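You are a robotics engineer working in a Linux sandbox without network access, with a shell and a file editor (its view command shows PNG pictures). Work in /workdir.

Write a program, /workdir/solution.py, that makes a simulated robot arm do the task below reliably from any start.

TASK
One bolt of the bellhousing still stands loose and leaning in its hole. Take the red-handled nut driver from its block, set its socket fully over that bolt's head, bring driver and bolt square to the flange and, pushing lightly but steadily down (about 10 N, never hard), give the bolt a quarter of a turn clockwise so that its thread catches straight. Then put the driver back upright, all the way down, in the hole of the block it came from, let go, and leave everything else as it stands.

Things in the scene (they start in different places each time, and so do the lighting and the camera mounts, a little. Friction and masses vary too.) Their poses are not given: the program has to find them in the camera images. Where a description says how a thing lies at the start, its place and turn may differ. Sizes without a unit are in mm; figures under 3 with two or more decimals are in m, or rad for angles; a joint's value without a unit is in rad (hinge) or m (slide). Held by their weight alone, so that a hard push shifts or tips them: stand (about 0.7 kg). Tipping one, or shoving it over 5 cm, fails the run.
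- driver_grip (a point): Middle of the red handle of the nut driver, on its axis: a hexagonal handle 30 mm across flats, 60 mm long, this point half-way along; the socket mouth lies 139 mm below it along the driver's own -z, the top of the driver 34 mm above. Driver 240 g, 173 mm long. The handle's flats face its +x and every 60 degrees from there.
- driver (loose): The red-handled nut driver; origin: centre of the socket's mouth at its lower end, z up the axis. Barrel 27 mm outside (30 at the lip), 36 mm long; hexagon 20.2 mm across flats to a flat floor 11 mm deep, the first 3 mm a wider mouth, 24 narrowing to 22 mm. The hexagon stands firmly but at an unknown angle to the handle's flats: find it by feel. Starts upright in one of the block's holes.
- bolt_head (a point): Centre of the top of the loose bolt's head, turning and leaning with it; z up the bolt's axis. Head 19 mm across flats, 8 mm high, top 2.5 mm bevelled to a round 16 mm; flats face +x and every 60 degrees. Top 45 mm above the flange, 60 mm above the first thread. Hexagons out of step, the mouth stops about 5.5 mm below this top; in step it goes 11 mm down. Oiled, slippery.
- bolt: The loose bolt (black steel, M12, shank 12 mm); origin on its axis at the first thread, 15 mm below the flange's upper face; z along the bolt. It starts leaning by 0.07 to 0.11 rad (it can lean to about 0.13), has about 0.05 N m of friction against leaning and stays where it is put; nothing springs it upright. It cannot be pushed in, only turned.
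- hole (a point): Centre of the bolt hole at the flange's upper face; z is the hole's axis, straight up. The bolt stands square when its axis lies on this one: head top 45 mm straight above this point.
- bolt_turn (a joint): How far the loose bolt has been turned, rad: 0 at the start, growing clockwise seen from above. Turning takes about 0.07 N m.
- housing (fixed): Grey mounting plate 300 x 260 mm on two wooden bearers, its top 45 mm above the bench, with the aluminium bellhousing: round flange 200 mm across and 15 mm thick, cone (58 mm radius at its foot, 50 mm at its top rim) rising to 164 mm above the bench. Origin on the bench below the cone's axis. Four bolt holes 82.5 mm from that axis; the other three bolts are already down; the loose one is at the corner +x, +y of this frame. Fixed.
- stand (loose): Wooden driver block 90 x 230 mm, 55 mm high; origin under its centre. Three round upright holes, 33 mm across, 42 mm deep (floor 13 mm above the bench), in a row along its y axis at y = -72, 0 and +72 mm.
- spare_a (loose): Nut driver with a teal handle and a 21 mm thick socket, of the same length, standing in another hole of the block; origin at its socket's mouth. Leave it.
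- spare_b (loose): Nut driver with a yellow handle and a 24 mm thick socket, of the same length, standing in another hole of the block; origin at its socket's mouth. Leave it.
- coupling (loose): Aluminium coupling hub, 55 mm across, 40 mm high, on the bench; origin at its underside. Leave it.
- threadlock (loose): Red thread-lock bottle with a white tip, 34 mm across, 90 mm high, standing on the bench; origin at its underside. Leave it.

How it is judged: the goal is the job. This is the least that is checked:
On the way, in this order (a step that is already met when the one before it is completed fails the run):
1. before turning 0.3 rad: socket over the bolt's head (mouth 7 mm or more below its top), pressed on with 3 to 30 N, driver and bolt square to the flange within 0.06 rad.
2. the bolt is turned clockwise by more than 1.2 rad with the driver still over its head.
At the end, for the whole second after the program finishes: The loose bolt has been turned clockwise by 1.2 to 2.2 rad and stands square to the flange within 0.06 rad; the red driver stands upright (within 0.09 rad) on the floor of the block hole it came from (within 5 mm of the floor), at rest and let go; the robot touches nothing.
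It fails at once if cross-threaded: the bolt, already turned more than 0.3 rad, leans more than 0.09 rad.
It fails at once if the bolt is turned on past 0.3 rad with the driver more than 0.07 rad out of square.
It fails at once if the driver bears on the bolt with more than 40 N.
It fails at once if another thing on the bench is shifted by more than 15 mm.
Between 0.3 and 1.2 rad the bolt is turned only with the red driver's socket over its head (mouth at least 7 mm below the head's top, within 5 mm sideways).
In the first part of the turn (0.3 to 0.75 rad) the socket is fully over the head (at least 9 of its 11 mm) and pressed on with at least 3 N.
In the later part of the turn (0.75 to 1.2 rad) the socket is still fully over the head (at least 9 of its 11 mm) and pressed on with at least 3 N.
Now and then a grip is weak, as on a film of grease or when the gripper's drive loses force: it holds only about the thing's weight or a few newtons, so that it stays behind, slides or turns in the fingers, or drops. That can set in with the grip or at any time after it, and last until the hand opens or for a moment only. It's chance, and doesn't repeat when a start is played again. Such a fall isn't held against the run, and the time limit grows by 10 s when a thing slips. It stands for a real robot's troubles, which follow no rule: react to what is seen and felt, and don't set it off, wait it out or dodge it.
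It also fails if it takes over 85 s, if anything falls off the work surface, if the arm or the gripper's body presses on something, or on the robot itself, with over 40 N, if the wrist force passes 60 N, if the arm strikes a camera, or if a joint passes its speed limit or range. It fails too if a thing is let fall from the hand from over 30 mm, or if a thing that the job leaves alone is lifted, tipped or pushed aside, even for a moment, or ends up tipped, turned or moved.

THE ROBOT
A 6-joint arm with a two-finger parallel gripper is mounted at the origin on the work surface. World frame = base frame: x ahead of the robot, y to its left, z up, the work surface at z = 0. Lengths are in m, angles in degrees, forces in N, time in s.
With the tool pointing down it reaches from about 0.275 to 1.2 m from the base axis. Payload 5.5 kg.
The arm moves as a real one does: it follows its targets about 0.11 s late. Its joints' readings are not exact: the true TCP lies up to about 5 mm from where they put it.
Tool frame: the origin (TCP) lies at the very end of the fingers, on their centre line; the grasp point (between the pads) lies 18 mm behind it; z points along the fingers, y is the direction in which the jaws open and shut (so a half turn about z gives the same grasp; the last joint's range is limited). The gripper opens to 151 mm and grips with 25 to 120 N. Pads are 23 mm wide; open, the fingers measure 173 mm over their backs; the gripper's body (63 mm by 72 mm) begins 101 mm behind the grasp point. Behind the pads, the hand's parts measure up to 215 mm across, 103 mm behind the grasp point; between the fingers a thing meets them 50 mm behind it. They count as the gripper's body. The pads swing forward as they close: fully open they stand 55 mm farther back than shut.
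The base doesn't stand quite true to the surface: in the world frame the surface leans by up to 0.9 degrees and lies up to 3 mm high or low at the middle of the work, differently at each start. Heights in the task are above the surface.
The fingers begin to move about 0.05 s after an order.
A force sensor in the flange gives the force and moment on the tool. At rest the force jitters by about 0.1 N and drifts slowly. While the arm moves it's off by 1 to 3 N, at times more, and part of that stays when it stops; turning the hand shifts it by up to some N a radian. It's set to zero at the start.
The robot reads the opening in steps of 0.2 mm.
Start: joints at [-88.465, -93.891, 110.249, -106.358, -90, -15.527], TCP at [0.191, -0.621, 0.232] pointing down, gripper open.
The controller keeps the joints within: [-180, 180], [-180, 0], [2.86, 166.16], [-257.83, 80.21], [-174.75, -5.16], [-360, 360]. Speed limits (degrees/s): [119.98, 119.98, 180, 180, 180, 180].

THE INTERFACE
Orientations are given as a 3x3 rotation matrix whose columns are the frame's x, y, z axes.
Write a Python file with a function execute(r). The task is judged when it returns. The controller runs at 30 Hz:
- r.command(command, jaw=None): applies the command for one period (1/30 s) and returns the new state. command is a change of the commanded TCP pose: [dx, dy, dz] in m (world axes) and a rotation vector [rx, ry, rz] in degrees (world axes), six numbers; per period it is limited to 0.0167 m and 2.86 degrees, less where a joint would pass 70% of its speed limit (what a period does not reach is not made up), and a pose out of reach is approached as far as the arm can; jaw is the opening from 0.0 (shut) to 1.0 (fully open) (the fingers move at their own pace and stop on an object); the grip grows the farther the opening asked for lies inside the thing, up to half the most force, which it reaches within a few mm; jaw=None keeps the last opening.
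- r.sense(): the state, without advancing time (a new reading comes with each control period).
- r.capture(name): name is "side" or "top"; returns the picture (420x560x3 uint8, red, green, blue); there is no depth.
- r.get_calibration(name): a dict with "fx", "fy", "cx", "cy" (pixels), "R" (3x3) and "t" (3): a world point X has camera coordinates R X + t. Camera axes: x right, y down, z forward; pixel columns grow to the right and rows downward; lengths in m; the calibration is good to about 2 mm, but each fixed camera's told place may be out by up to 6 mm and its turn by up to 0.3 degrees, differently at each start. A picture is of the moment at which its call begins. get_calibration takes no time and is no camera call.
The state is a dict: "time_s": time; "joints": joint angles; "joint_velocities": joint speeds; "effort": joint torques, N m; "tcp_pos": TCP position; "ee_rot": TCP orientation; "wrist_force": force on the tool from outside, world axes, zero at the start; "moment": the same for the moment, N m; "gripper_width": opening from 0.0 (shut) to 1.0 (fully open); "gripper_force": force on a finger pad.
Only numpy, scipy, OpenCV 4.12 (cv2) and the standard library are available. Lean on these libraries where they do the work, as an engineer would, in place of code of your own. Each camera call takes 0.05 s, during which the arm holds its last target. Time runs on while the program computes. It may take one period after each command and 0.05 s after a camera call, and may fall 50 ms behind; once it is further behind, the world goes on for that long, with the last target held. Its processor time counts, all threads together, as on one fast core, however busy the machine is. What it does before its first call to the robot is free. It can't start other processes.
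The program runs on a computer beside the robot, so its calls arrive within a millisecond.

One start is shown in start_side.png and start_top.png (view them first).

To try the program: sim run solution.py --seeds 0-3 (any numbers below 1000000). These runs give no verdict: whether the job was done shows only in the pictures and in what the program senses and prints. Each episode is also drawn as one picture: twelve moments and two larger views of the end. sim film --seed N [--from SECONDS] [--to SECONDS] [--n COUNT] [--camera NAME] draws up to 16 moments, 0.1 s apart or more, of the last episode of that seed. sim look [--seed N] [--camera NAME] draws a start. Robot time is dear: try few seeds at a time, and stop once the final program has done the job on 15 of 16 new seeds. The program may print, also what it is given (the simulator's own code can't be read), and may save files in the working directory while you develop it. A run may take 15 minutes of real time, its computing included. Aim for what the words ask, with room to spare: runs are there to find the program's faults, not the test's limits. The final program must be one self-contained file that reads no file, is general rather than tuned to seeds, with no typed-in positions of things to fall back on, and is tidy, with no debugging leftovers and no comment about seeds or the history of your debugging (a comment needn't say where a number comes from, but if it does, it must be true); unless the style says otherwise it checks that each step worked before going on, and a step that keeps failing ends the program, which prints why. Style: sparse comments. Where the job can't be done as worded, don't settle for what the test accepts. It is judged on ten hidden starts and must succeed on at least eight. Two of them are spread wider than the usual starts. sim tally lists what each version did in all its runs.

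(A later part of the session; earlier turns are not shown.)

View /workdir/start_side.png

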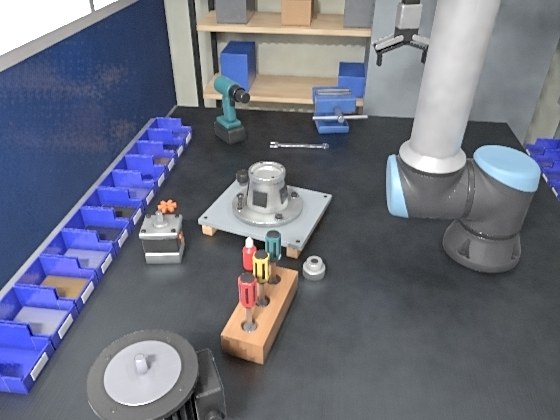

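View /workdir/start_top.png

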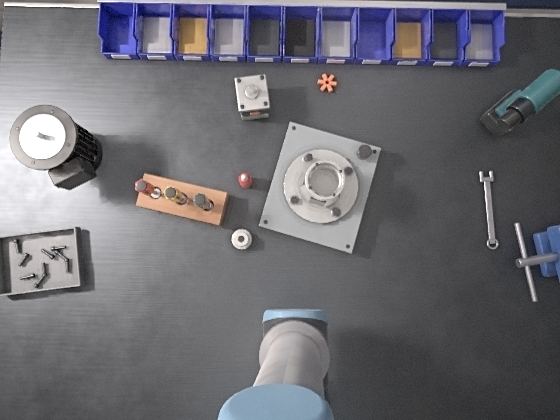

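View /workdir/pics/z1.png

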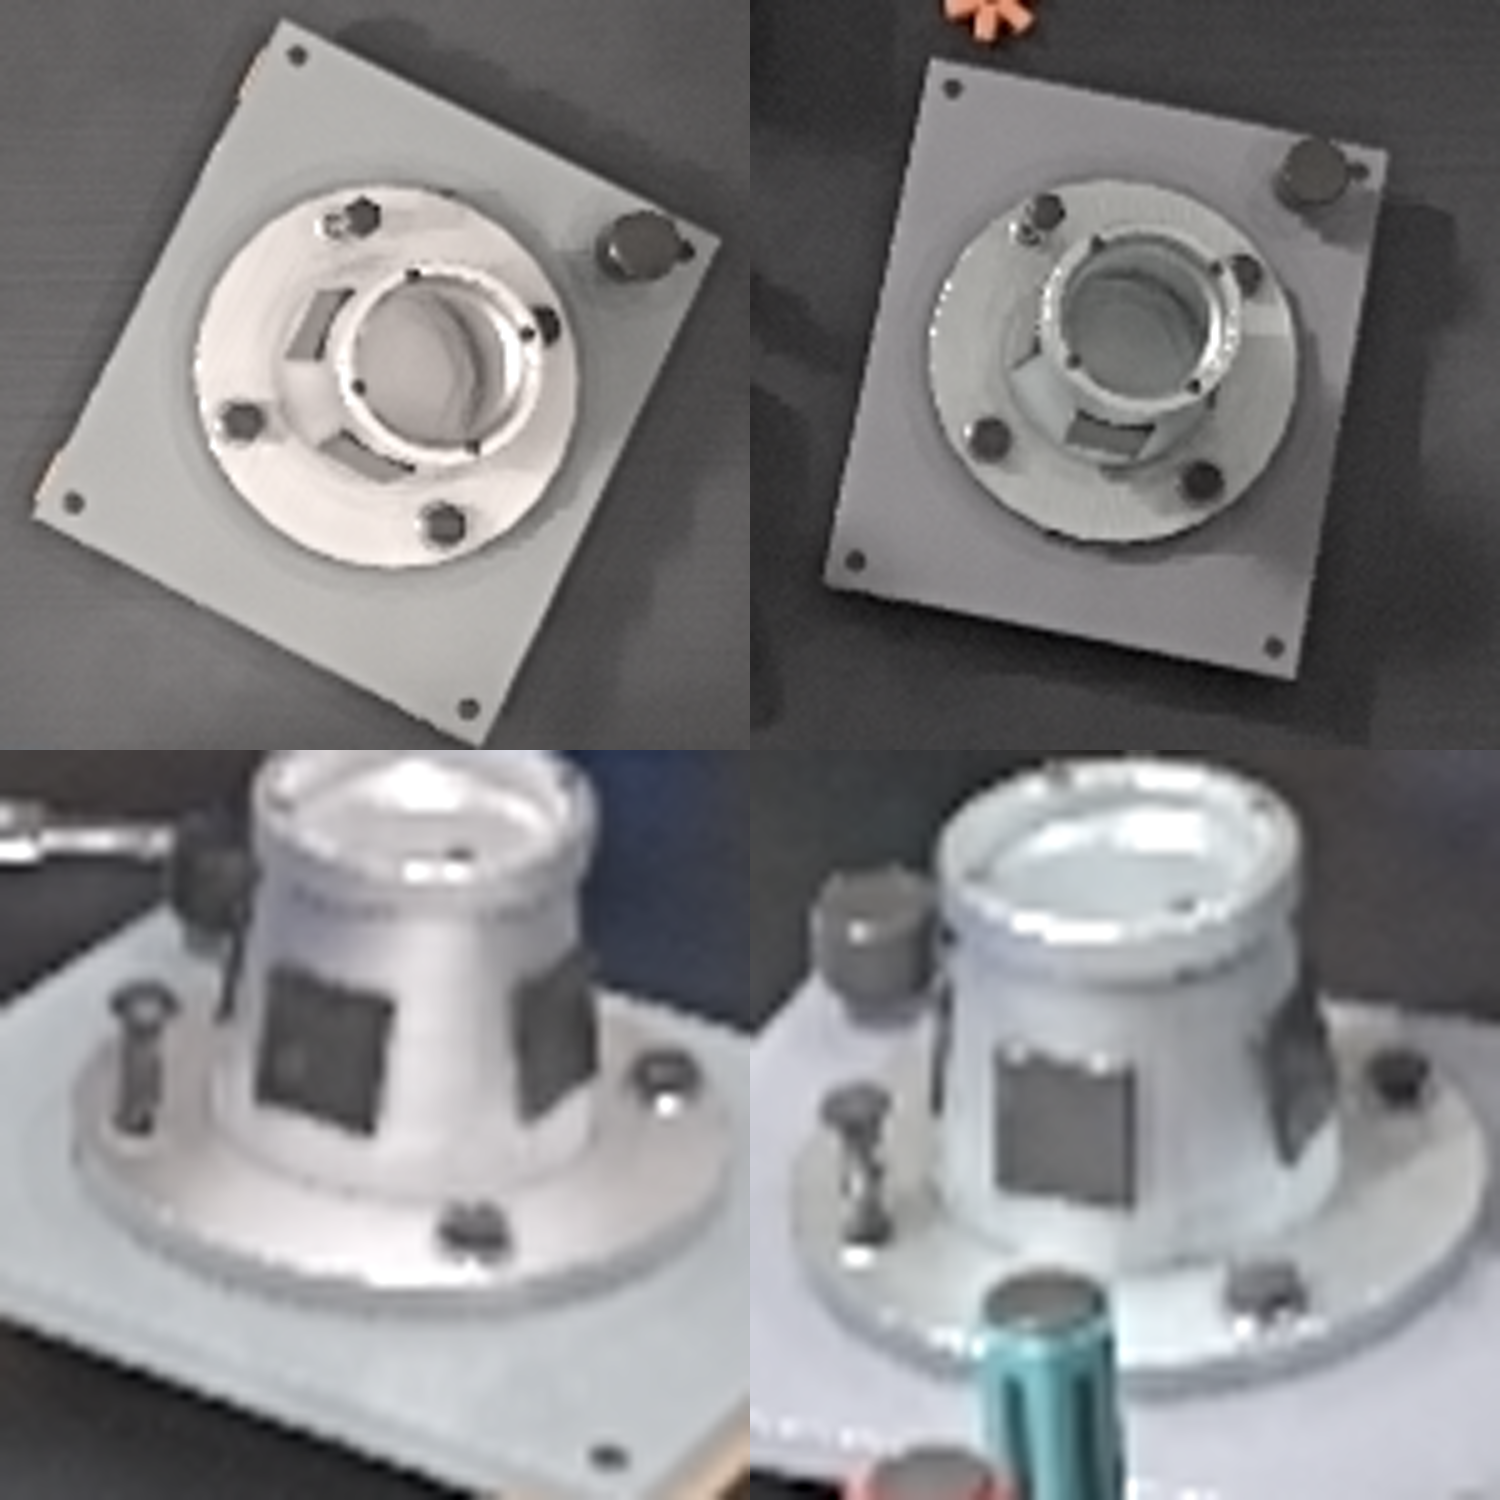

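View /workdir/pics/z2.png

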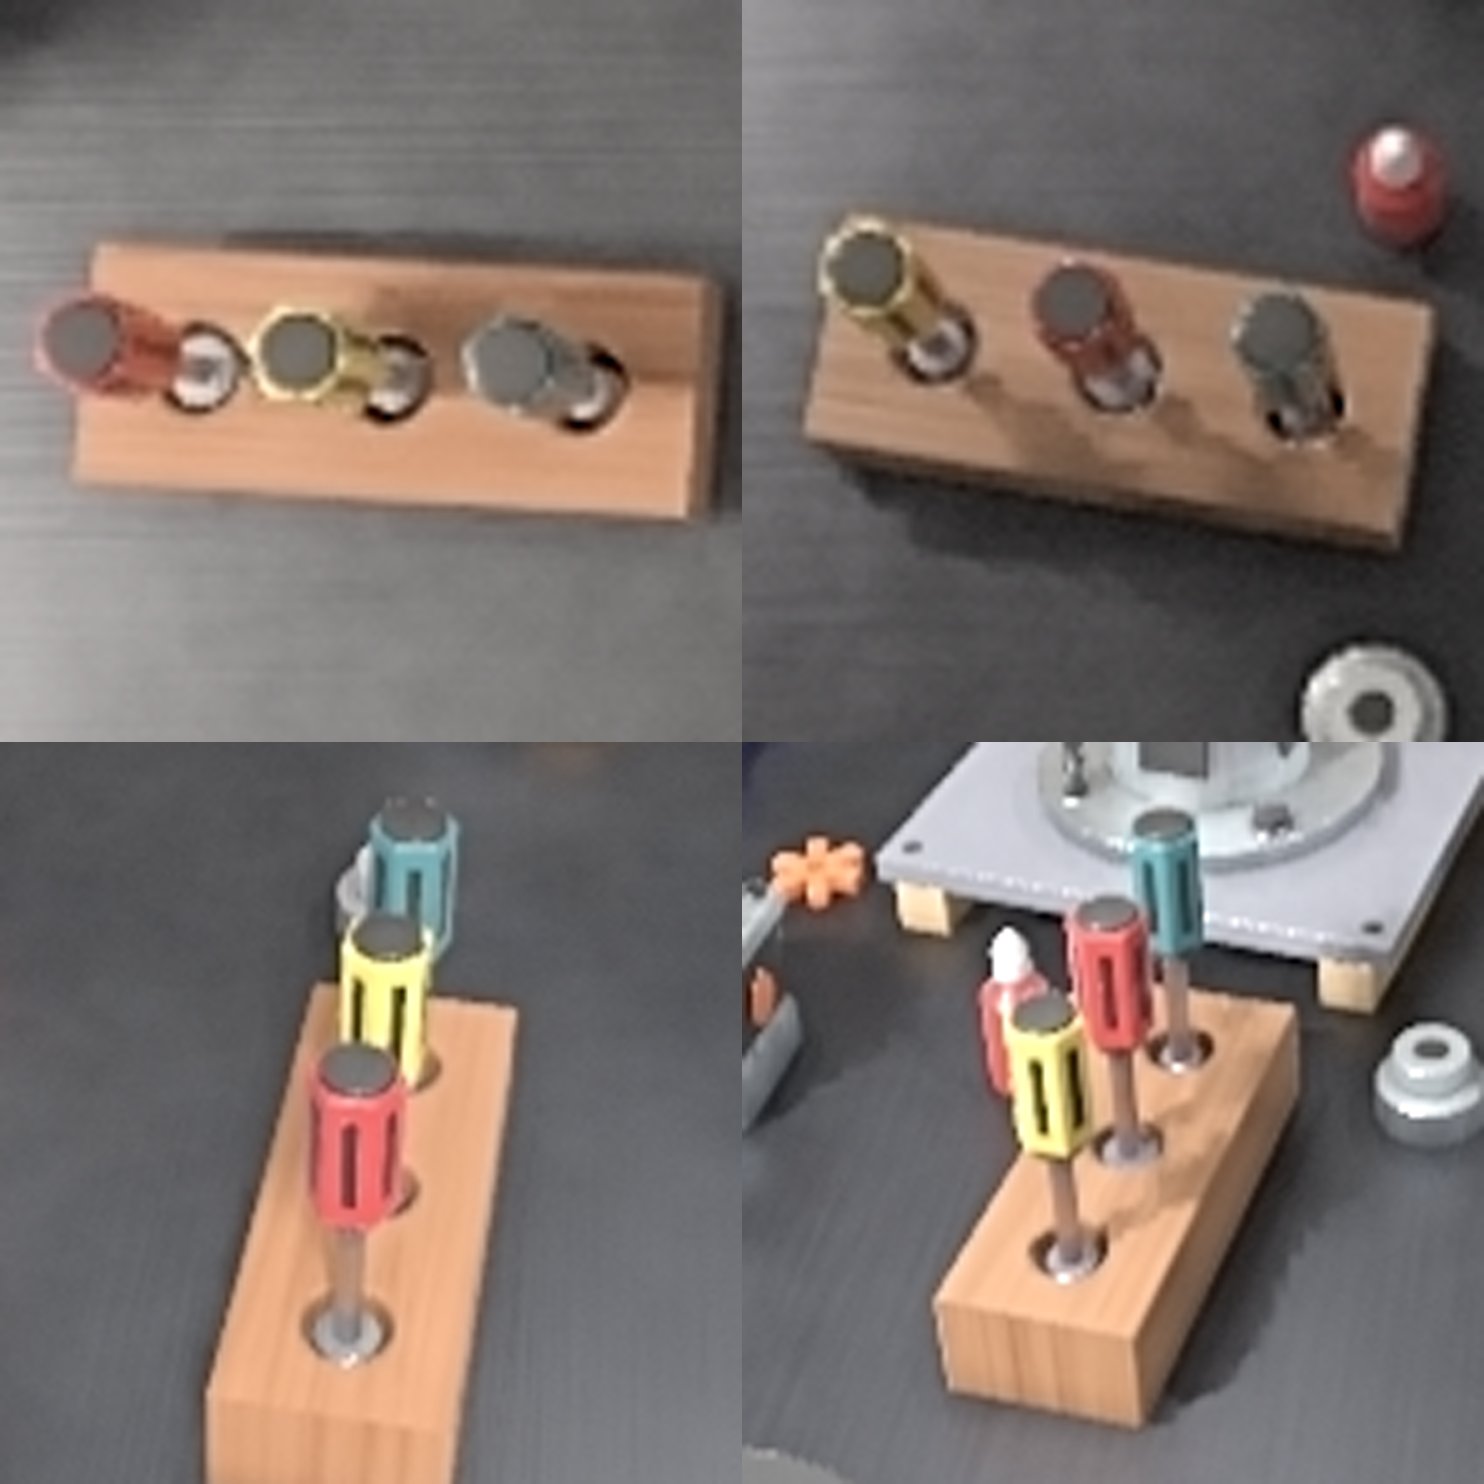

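```bash
cd /workdir; cat > vis.py <<'E'
import cv2
import numpy as np
from scipy.ndimage import map_coordinates
from scipy.optimize import least_squares
from scipy.spatial.transform import Rotation

UP = np.array([0.0, 0.0, 1.0])
def rot_z(a):
    c, s = np.cos(a), np.sin(a)
    return np.array([[c, -s, 0], [s, c, 0], [0, 0, 1.0]])
def unit(v):
    return v / np.linalg.norm(v, axis=-1, keepdims=True)
def place(pose, pts):
    return np.asarray(pts) @ rot_z(pose[3]).T + pose[:3]

class Camera:
    def __init__(self, name, cal):
        self.name = name
        self.R, self.t = np.array(cal["R"]), np.array(cal["t"])
        self.f = np.array([cal["fx"], cal["fy"]])
        self.c = np.array([cal["cx"], cal["cy"]])
        self.pos = -self.R.T @ self.t
    def project(self, pts):
        q = np.asarray(pts) @ self.R.T + self.t
        return q[..., :2] / q[..., 2:] * self.f + self.c
    def on_plane(self, uv, z):
        xy = (np.asarray(uv, float) - self.c) / self.f
        ray = np.concatenate([xy, np.ones_like(xy[..., :1])], -1) @ self.R
        return self.pos + ray * (z - self.pos[2]) / ray[..., 2:]

def sample(img, uv):
    uv = np.asarray(uv, np.float32)
    flat = uv.reshape(-1, uv.shape[-2], 2)
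    out = cv2.remap(img, flat, None, cv2.INTER_LINEAR, borderMode=cv2.BORDER_REPLICATE)
    return out.reshape(uv.shape[:-1] + img.shape[2:])

def find_rectangle(cam, score, z, size, step=0.004):
    xs, ys = np.arange(0.2, 1.0, step), np.arange(-0.65, 0.75, step)
    grid = np.stack(np.meshgrid(xs, ys, [z], indexing="ij"), -1)[:, :, 0]
    flat = sample(cv2.GaussianBlur(score, (0, 0), 0.8), cam.project(grid))
    n = int(np.hypot(*size) / 2 / step) + 5
    u, v = np.mgrid[-n:n + 1, -n:n + 1] * step
    best = (-np.inf, None)
    for yaw in np.radians(np.arange(-90, 90, 3)):
        c, s = np.cos(yaw), np.sin(yaw)
        d = np.maximum(abs(c * u + s * v) - size[0] / 2, abs(c * v - s * u) - size[1] / 2)
        inner, outer = (d < 0) & (d > -0.014), (d > 0) & (d < 0.014)
        fit = cv2.filter2D(flat, -1, (inner / inner.sum() - outer / outer.sum()).astype(np.float32))
        i = np.unravel_index(fit.argmax(), fit.shape)
        if fit[i] > best[0]:
            best = (fit[i], np.array([xs[i[0]], ys[i[1]], 0.0, yaw]))
    return best
def grey(img): return img.mean(2)
def woodness(img):
    r,g,b=np.moveaxis(img,2,0)
    return np.clip(np.minimum(r-b, 3*np.minimum(r-g,g-b))/(r+20),0,0.4)
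E
cat > dev.py <<'E'
import pickle,glob,time
from vis import *
def load(pat='data/c*.pkl'):
    out=[]
    for f in sorted(glob.glob(pat)):
        d=pickle.load(open(f,'rb'))
        out.append({n:(Camera(n,d[n+'_cal']),np.mean(d[n],0).astype(np.float32)) for n in('top','side')})
    return out
def view(img,c,h,s,pts=(),size=None):
    x0,y0=int(c[0])-h,int(c[1])-h
    im=np.clip(img,0,255).astype(np.uint8)
    if im.ndim==2: im=np.dstack([im]*3)
    im=cv2.copyMakeBorder(im[:,:,::-1],300,300,300,300,0)[y0+300:y0+300+2*h,x0+300:x0+300+2*h]
    im=cv2.resize(im,None,fx=s,fy=s,interpolation=cv2.INTER_CUBIC)
    cols=[(0,255,0),(0,0,255),(255,255,0),(255,0,255)]
    for k,P in enumerate(pts):
        for p in np.reshape(P,(-1,2)):
            cv2.circle(im,(int((p[0]-x0+.5)*s*16-8),int((p[1]-y0+.5)*s*16-8)),16,cols[k%4],-1,cv2.LINE_AA,4)
    return im
def sheet(ims,n,f):
    ims=list(ims)
    while len(ims)%n: ims.append(ims[0]*0)
    cv2.imwrite('pics/'+f+'.png',np.vstack([np.hstack(ims[i:i+n]) for i in range(0,len(ims),n)]))
E
cat > t1.py <<'E'
from dev import *
D=load();ims=[]
for d in D:
    cam,img=d['top'];t=time.time()
    h=find_rectangle(cam,np.log(img.min(2)+10),0.045,(0.3,0.26))
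    b=find_rectangle(cam,woodness(img),0.055,(0.09,0.23))
    print(h,b,time.time()-t)
    # rectified plate
    g=np.stack(np.meshgrid(np.arange(.17,-.17,-.0007),np.arange(.17,-.17,-.0007),[.045],indexing='ij'),-1)[:,:,0]
    ims.append(sample(img,cam.project(place(h[1],g)))[:,:,::-1].astype(np.uint8))
sheet(ims,4,'t')
E
python3 t1.py
```

View /workdir/pics/t.png

```text
(np.float32(0.5469895), array([ 0.448    , -0.246    ,  0.       , -0.4712389])) (np.float32(0.21745637), array([ 0.464     ,  0.334     ,  0.        , -0.05235988])) 0.8317732810974121
(np.float32(0.47066584), array([ 0.608    , -0.198    ,  0.       ,  0.4712389])) (np.float32(0.2013919), array([ 0.56      ,  0.39      ,  0.        , -0.26179939])) 0.7960989475250244
(np.float32(0.6288609), array([ 0.58      , -0.106     ,  0.        , -0.41887902])) (np.float32(0.15204993), array([0.6  , 0.206, 0.   , 0.   ])) 0.7610538005828857
(np.float32(0.53775203), array([ 0.504     , -0.302     ,  0.        ,  0.10471976])) (np.float32(0.18275125), array([ 0.456     ,  0.398     ,  0.        , -0.15707963])) 0.7883901596069336
(np.float32(0.6269946), array([ 0.576     , -0.218     ,  0.        , -0.41887902])) (np.float32(0.18695435), array([0.628     , 0.318     , 0.        , 0.05235988])) 0.7504749298095703
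(np.float32(0.630067), array([ 0.516     , -0.118     ,  0.        , -0.26179939])) (np.float32(0.20874564), array([ 0.496     ,  0.31      ,  0.        , -0.15707963])) 0.8189659118652344
(np.float32(0.50598997), array([ 0.616     , -0.09      ,  0.        , -0.10471976])) (np.float32(0.17819259), array([ 0.564     ,  0.214     ,  0.        , -0.05235988])) 0.7255358695983887
(np.float32(0.754299), array([ 0.62      , -0.11      ,  0.        , -0.20943951])) (np.float32(0.1618667), array([ 0.604     ,  0.218     ,  0.        , -0.15707963])) 0.6686906814575195
(np.float32(0.5441997), array([ 0.576     , -0.194     ,  0.        ,  0.31415927])) (np.float32(0.17267857), array([0.56 , 0.314, 0.   , 0.   ])) 0.7650637626647949
(np.float32(0.64568067), array([ 0.616     , -0.134     ,  0.        ,  0.26179939])) (np.float32(0.17602956), array([0.504     , 0.282     , 0.        , 0.36651914])) 0.6596860885620117
(np.float32(0.5378787), array([ 0.46     , -0.23     ,  0.       , -0.4712389])) (np.float32(0.23617485), array([ 0.492    ,  0.398    ,  0.       , -0.4712389])) 0.6269268989562988
(np.float32(0.46007624), array([ 0.592     , -0.226     ,  0.        , -0.36651914])) (np.float32(0.16666506), array([0.452     , 0.234     , 0.        , 0.36651914])) 0.8239002227783203
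```

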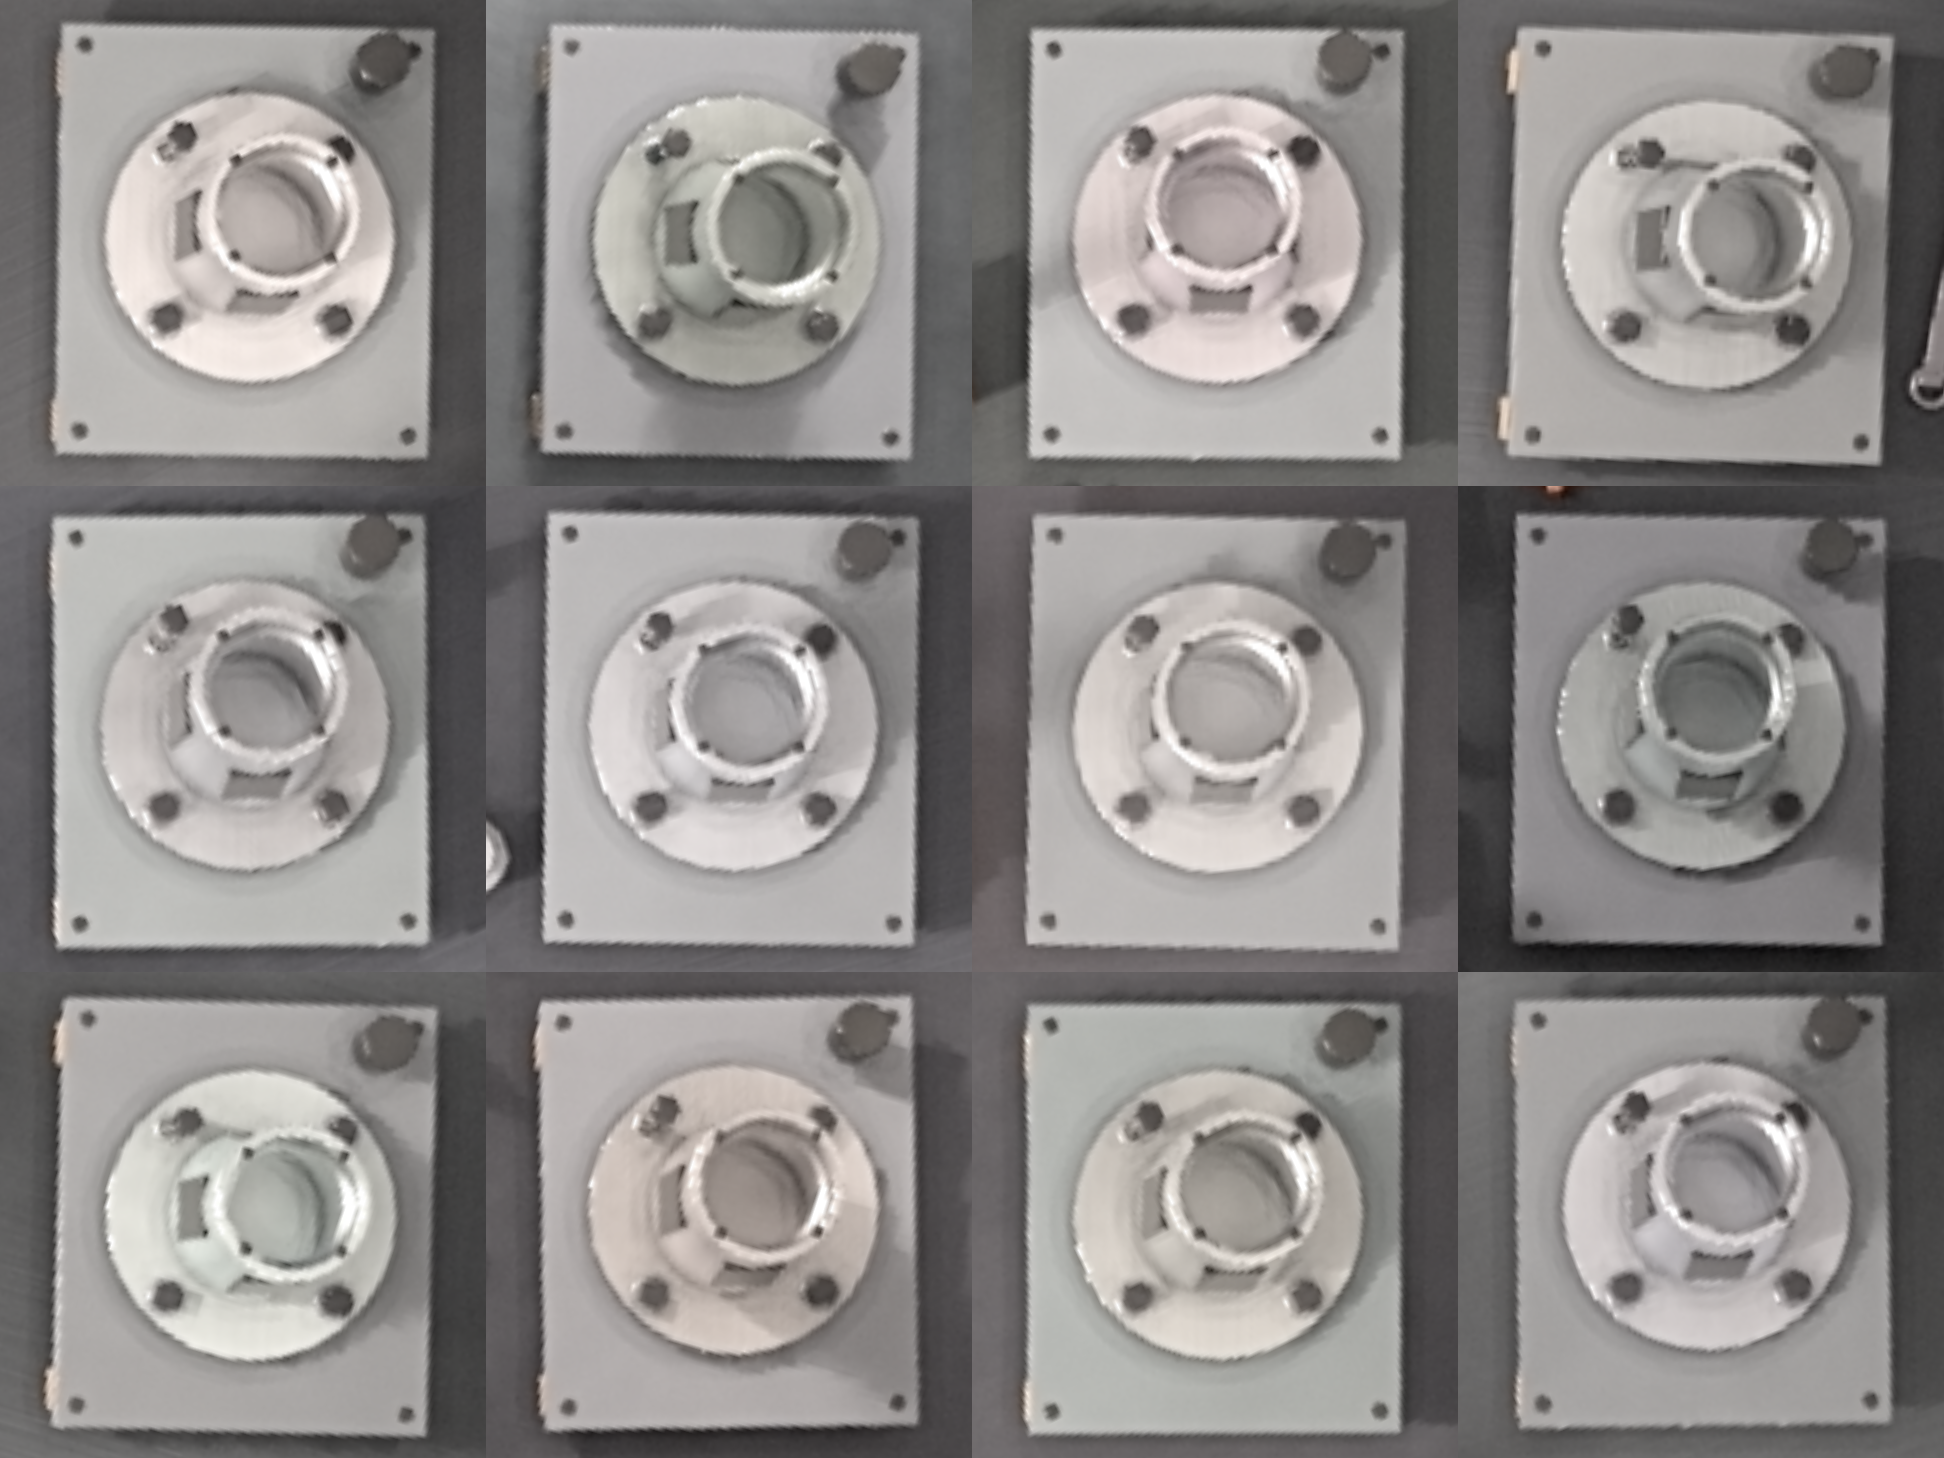

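```bash
cd /workdir; cat >> vis.py <<'E'

def circle(centre, radius, n=16):
    a = np.arange(n) * 2 * np.pi / n
    out = np.stack([np.cos(a), np.sin(a), 0 * a], 1)
    return np.asarray(centre) + radius * out, np.cross(UP, out)

def segment(a, b, n):
    a, b = np.asarray(a, float), np.asarray(b, float)
    return a + np.linspace(0.04, 0.96, n)[:, None] * (b - a), np.tile(unit(b - a), (n, 1))

def join(parts):
    return tuple(np.concatenate(p) for p in zip(*parts))

def find_edges(cam, img, pts, tangents, sign, reach):
    """Nearest brightness step across each outline point; outlines run anticlockwise as the camera sees them."""
    uv = cam.project(pts)
    along = unit(cam.project(pts + 1e-3 * tangents) - uv)
    normal = np.stack([-along[:, 1], along[:, 0]], 1)
    s = np.arange(-reach - 0.75, reach + 0.76, 0.25)
    line = uv[:, None] + s[:, None] * normal[:, None]
    prof = sum(sample(img, line + k * along[:, None]) for k in (-0.6, 0, 0.6)) / 3
    slope = prof[:, :-4] - prof[:, 4:]
    s = s[2:-2]
    sign = np.broadcast_to(sign, len(pts))[:, None]
    slope = np.linalg.norm(slope, axis=2) if slope.ndim == 3 else np.where(sign == 0, abs(slope), sign * slope)
    i = 1 + (slope * np.exp(-0.5 * (s / reach) ** 2))[:, 1:-1].argmax(1)
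    peak = slope[np.arange(len(i)), i]
    w = np.clip(slope - 0.5 * peak[:, None], 0, None) * (abs(s - s[i][:, None]) <= 1.0) + 1e-9 * (s == 0)
    shift = (w * s).sum(1) / w.sum(1)
    return uv + shift[:, None] * normal, normal, np.clip(peak, 0, None)

def fit_outline(views, x0, sigma, reaches=(3, 2, 1.5)):
    """views: (camera, image, outline function, strong step). Returns parameters and the share of edges that agree."""
    x0, sigma = np.asarray(x0, float), np.asarray(sigma, float)
    z = np.zeros(len(x0))
    for reach in reaches:
        found = []
        for cam, img, outline, strong in views:
            uv, normal, peak = find_edges(cam, img, *outline(x0 + z * sigma), reach)
            found.append((cam, outline, uv, normal, np.clip(peak / strong, 0, 1)))
        def errors(z):
            return np.concatenate([((cam.project(f(x0 + z * sigma)[0]) - uv) * n).sum(1) for cam, f, uv, n, _ in found])
        weight = np.concatenate([f[4] for f in found])
        for _ in range(2):
            e = errors(z)
            J = np.stack([(errors(z + 0.01 * d) - e) / 0.01 for d in np.eye(len(z))], 1)
            step=np.zeros(len(z))
            for _ in range(6):
                w = weight / (1 + ((e + J @ step) / (0.25 * reach)) ** 2) / 0.5 ** 2
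                step = -np.linalg.solve(J.T @ (w[:, None] * J) + np.eye(len(z)), J.T @ (w * e) + z)
            z = z + step
    e=errors(z)
    fit_outline.last=(found,e,weight)
    return x0 + z * sigma, np.mean((abs(e) < 0.7) & (weight > 0.3))
E
cat > t2.py <<'E'
from dev import *
D=load();ims=[];ims2=[]
def housing_outline(cam,pose,th=0.012):
    eye=(cam.pos-pose[:3])@rot_z(pose[3])
    parts=[];sg=[]
    C=np.array([[.15,-.13,.045],[.15,.13,.045],[-.15,.13,.045],[-.15,-.13,.045]])
    for a,b in zip(C,np.roll(C,-1,0)):
        out=np.cross(b-a,UP)
        dz=-th*UP if out@(eye-a)>0 else 0
        parts.append(segment(a+dz,b+dz,30));sg+=[1]*30
    for c in C:
        parts.append(circle(c-0.015*np.sign(c)*[1,1,0],0.005,12));sg+=[-1]*12
    P,T=join(parts)
    return P,T,np.array(sg)
for d in D:
    cam,img=d['top'];t=time.time()
    h=find_rectangle(cam,np.log(img.min(2)+10),0.045,(0.3,0.26))[1]
    res=[]
    for n in('top','side'):
        cam,img=d[n]
        P,T,S=housing_outline(cam,h)
        f=lambda p:(place(p,P),T@rot_z(p[3]).T,S)
        p,q=fit_outline([(cam,np.log(grey(img)+10),f,0.15)],h,[.01,.01,.01,.03],(5,3,2,1.5))
        res.append(p);print(n,(p*1000).round(1),round(q,2),end=' | ')
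        ex=[place(p,circle([0,0,.06],.1,60)[0]),place(p,circle([0,0,.164],.05,40)[0])]
        (ims if n=='top' else ims2).append(view(img,cam.project(place(p,[0,0,.07])),80 if n=='top' else 80,4,[cam.project(f(p)[0]),fit_outline.last[0][0][2],cam.project(np.vstack(ex))]))
        h=p
    print(((res[1]-res[0])*1000).round(1))
sheet(ims[:6],3,'t');sheet([i[120:520] for i in ims2],3,'t2')
E
python3 t2.py
```

View /workdir/pics/t2.png

```text
top [ 448.8 -247.5    3.  -486.1] 0.95 | side [ 439.1 -212.9   13.9 -487.3] 0.65 | [-9.6 34.6 10.9 -1.2]
top [ 610.2 -200.6   -6.2  450.6] 0.97 | side [ 609.6 -192.7    6.   455.2] 0.77 | [-0.6  7.8 12.2  4.6]
top [ 579.9 -106.8    0.7 -423.5] 1.0 | side [ 580.   -81.2   12.6 -409.9] 0.63 | [ 0.1 25.6 12.  13.6]
top [ 501.8 -301.4    3.    80.1] 0.93 | side [ 500.3 -288.     4.9   79.5] 0.66 | [-1.5 13.5  1.9 -0.5]
top [ 575.7 -215.9    3.3 -409.7] 1.0 | side [ 568.7 -168.3   19.8 -415.6] 0.53 | [-7.  47.6 16.5 -5.9]
top [ 515.7 -119.2    2.3 -273.6] 1.0 | side [ 519.  -104.4    6.5 -276. ] 0.71 | [ 3.3 14.8  4.2 -2.3]
top [ 613.5  -90.     4.6 -121.5] 1.0 | side [ 613.5  -80.7    7.1 -123.8] 0.67 | [-0.1  9.3  2.5 -2.3]
top [ 621.1 -109.2   -4.8 -219.1] 0.99 | side [ 620.1  -94.5    4.1 -216.8] 0.61 | [-1.  14.7  8.8  2.3]
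top [ 574.8 -195.2    4.5  286.2] 0.95 | side [ 571.6 -193.9    6.3  290.5] 0.72 | [-3.2  1.3  1.7  4.3]
top [ 617.1 -133.3    2.9  276.9] 0.96 | side [ 613.9 -121.9   -6.1  285. ] 0.76 | [-3.2 11.3 -9.1  8.2]
top [ 458.1 -228.2    3.1 -469.2] 0.95 | side [ 467.4 -192.8   20.4 -479. ] 0.6 | [ 9.3 35.3 17.3 -9.9]
top [ 594.9 -229.4   -3.7 -352.8] 0.96 | side [ 589.5 -199.     8.3 -349.5] 0.65 | [-5.4 30.4 12.   3.3]
```

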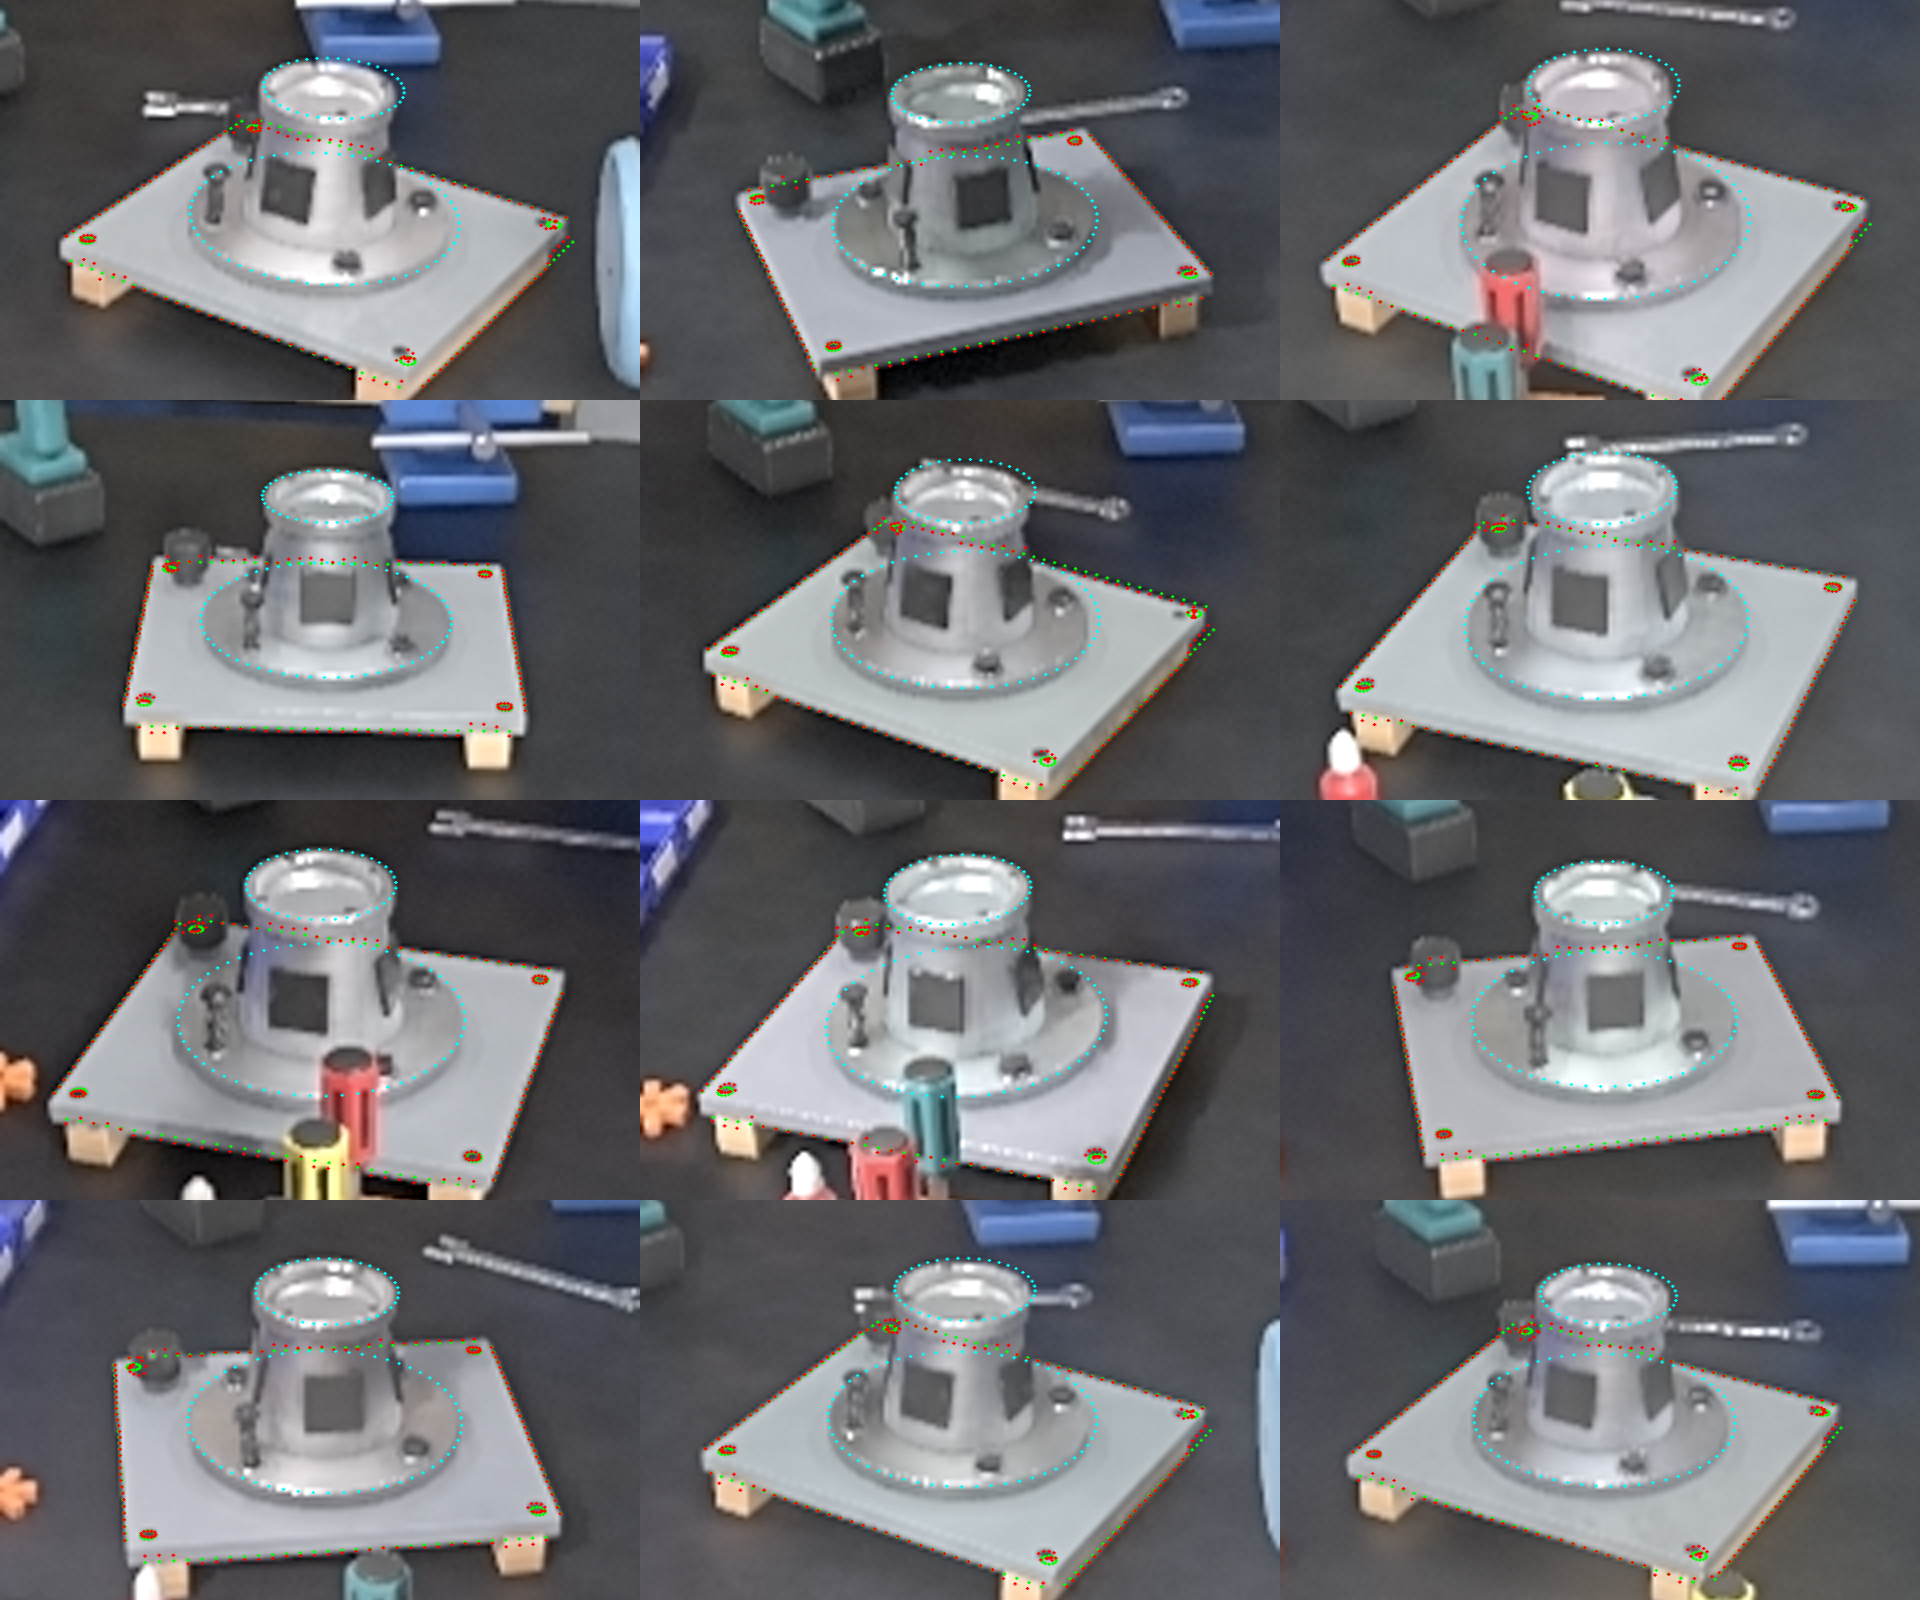

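```bash
cd /workdir; cat >> vis.py <<'E'

def rot(v):
    return cv2.Rodrigues(np.asarray(v, float))[0]
E
cat > t3.py <<'E'
from dev import *
import copy
D=load();ims=[];ims2=[]
def housing_outline(cam,pose,th=0.015):
    eye=(cam.pos-pose[:3])@rot_z(pose[3])
    parts=[];sg=[]
    C=np.array([[.15,-.13,.045],[.15,.13,.045],[-.15,.13,.045],[-.15,-.13,.045]])
    for a,b in zip(C,np.roll(C,-1,0)):
        out=np.cross(b-a,UP)
        dz=-th*UP if out@(eye-a)>0 else 0
        parts.append(segment(a+dz,b+dz,30));sg+=[1]*30
    for c in C:
        parts.append(circle(c-0.015*np.sign(c)*[1,1,0],0.005,12));sg+=[-1]*12
    parts.append(circle([0,0,.164],.05,40));sg+=[0]*40
    parts.append(circle([0,0,.06],.1,60));sg+=[0]*60
    P,T=join(parts)
    return P,T,np.array(sg)
R={'top':[],'side':[]}
for d in D:
    cam,img=d['top'];t=time.time()
    h=find_rectangle(cam,np.log(img.min(2)+10),0.045,(0.3,0.26))[1]
    res=[]
    for n in('top','side'):
        cam,img=d[n]
        P,T,S=housing_outline(cam,h)
        f=lambda p:(place(p,P@rot([p[4],p[5],0]).T),T@rot_z(p[3]).T,S)
        p,q=fit_outline([(cam,np.log(img.min(2)+10),f,0.15)],np.r_[h[:4],0,0],[.01,.01,.01,.03 if n=='top' else .005,.008,.008],(5,3,2,1.5))
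        res.append(p);print(n,(p*1000).round(1),round(q,2),end=' | ')
        R[n].append(fit_outline.last[1])
        (ims if n=='top' else ims2).append(view(img,cam.project(place(p,[0,0,.07])),80 if n=='top' else 80,4,[cam.project(f(p)[0]),fit_outline.last[0][0][2]]))
        h=p
    print(((res[1]-res[0])*1000).round(1))
for n in R:
    e=np.array(R[n]);print(n,[np.median(x).round(2) for x in np.split(e,[30,60,90,120,132,144,156,168,208],1)])
sheet(ims[:6],3,'t');sheet([i[120:520] for i in ims2],3,'t2')
E
python3 t3.py
```

View /workdir/pics/t2.png

```text
top [ 4.489e+02 -2.483e+02  4.000e-01 -4.858e+02 -4.300e+00 -3.800e+00] 0.89 | side [ 443.3 -245.    -3.  -484.3   -2.     2.6] 0.61 | [-5.6  3.3 -3.4  1.6  2.3  6.5]
top [ 609.6 -199.9   -5.1  450.    10.3    8.1] 0.9 | side [ 611.9 -208.3   -2.3  450.8   -3.    18. ] 0.81 | [  2.2  -8.4   2.8   0.8 -13.3   9.9]
top [ 580.2 -107.4   -1.8 -424.1   -7.6   -2. ] 0.93 | side [ 582.1  -93.4    5.3 -417.2  -10.6   -3.5] 0.6 | [ 1.9 14.   7.1  6.9 -3.  -1.5]
top [ 5.025e+02 -3.025e+02 -4.000e-01  8.170e+01 -3.000e+00 -1.210e+01] 0.88 | side [ 500.6 -290.6    4.3   80.1   -3.3  -11.6] 0.78 | [-1.9 11.9  4.7 -1.7 -0.2  0.4]
top [ 576.2 -216.5    0.8 -408.9    4.    -4.9] 0.93 | side [ 578.5 -209.5   -5.1 -408.6   -0.7  -12.3] 0.65 | [ 2.3  7.  -5.9  0.3 -4.8 -7.5]
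top [ 5.162e+02 -1.194e+02  1.000e-01 -2.726e+02  4.000e+00 -9.200e+00] 0.94 | side [ 520.1 -114.5    0.8 -272.     3.3   -8.9] 0.74 | [ 3.9  4.9  0.7  0.6 -0.8  0.4]
top [ 613.9  -90.4    2.6 -121.7   -5.9   -1.9] 0.96 | side [ 614.2  -81.6    6.1 -126.9   -8.9    2.5] 0.78 | [ 0.2  8.8  3.4 -5.1 -3.   4.4]
top [ 621.2 -109.1   -5.7 -218.6    7.2    3.6] 0.92 | side [ 622.7 -104.9   -2.  -214.     3.5   -4.5] 0.74 | [ 1.5  4.2  3.7  4.6 -3.8 -8.1]
top [ 575.1 -196.     2.3  285.4   -7.2    3.9] 0.91 | side [ 571.8 -198.3    3.3  287.8   -7.7    8.9] 0.74 | [-3.3 -2.3  1.1  2.4 -0.5  5. ]
top [ 617.5 -133.8    0.9  275.7   -7.2    5.3] 0.88 | side [ 614.7 -127.4   -9.2  281.    -2.2   11.7] 0.79 | [ -2.8   6.4 -10.1   5.2   5.1   6.4]
top [ 4.583e+02 -2.292e+02  1.000e-01 -4.694e+02 -1.070e+01 -4.900e+00] 0.89 | side [ 4.687e+02 -2.108e+02  1.080e+01 -4.669e+02 -2.000e-01 -1.210e+01] 0.62 | [10.4 18.4 10.7  2.6 10.4 -7.2]
top [ 595.  -229.9   -5.4 -353.9   -4.2    5.6] 0.91 | side [ 594.9 -222.1   -4.7 -350.7   -6.9    5.4] 0.65 | [-0.1  7.8  0.7  3.1 -2.7 -0.2]
top [np.float64(-0.08), np.float64(-0.18), np.float64(-0.03), np.float64(-0.04), np.float64(0.03), np.float64(0.06), np.float64(-0.03), np.float64(0.02), np.float64(0.31), np.float64(0.23)]
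side [np.float64(-0.05), np.float64(0.02), np.float64(-0.14), np.float64(-0.13), np.float64(-0.27), np.float64(0.13), np.float64(0.03), np.float64(0.05), np.float64(-0.12), np.float64(-0.15)]
```

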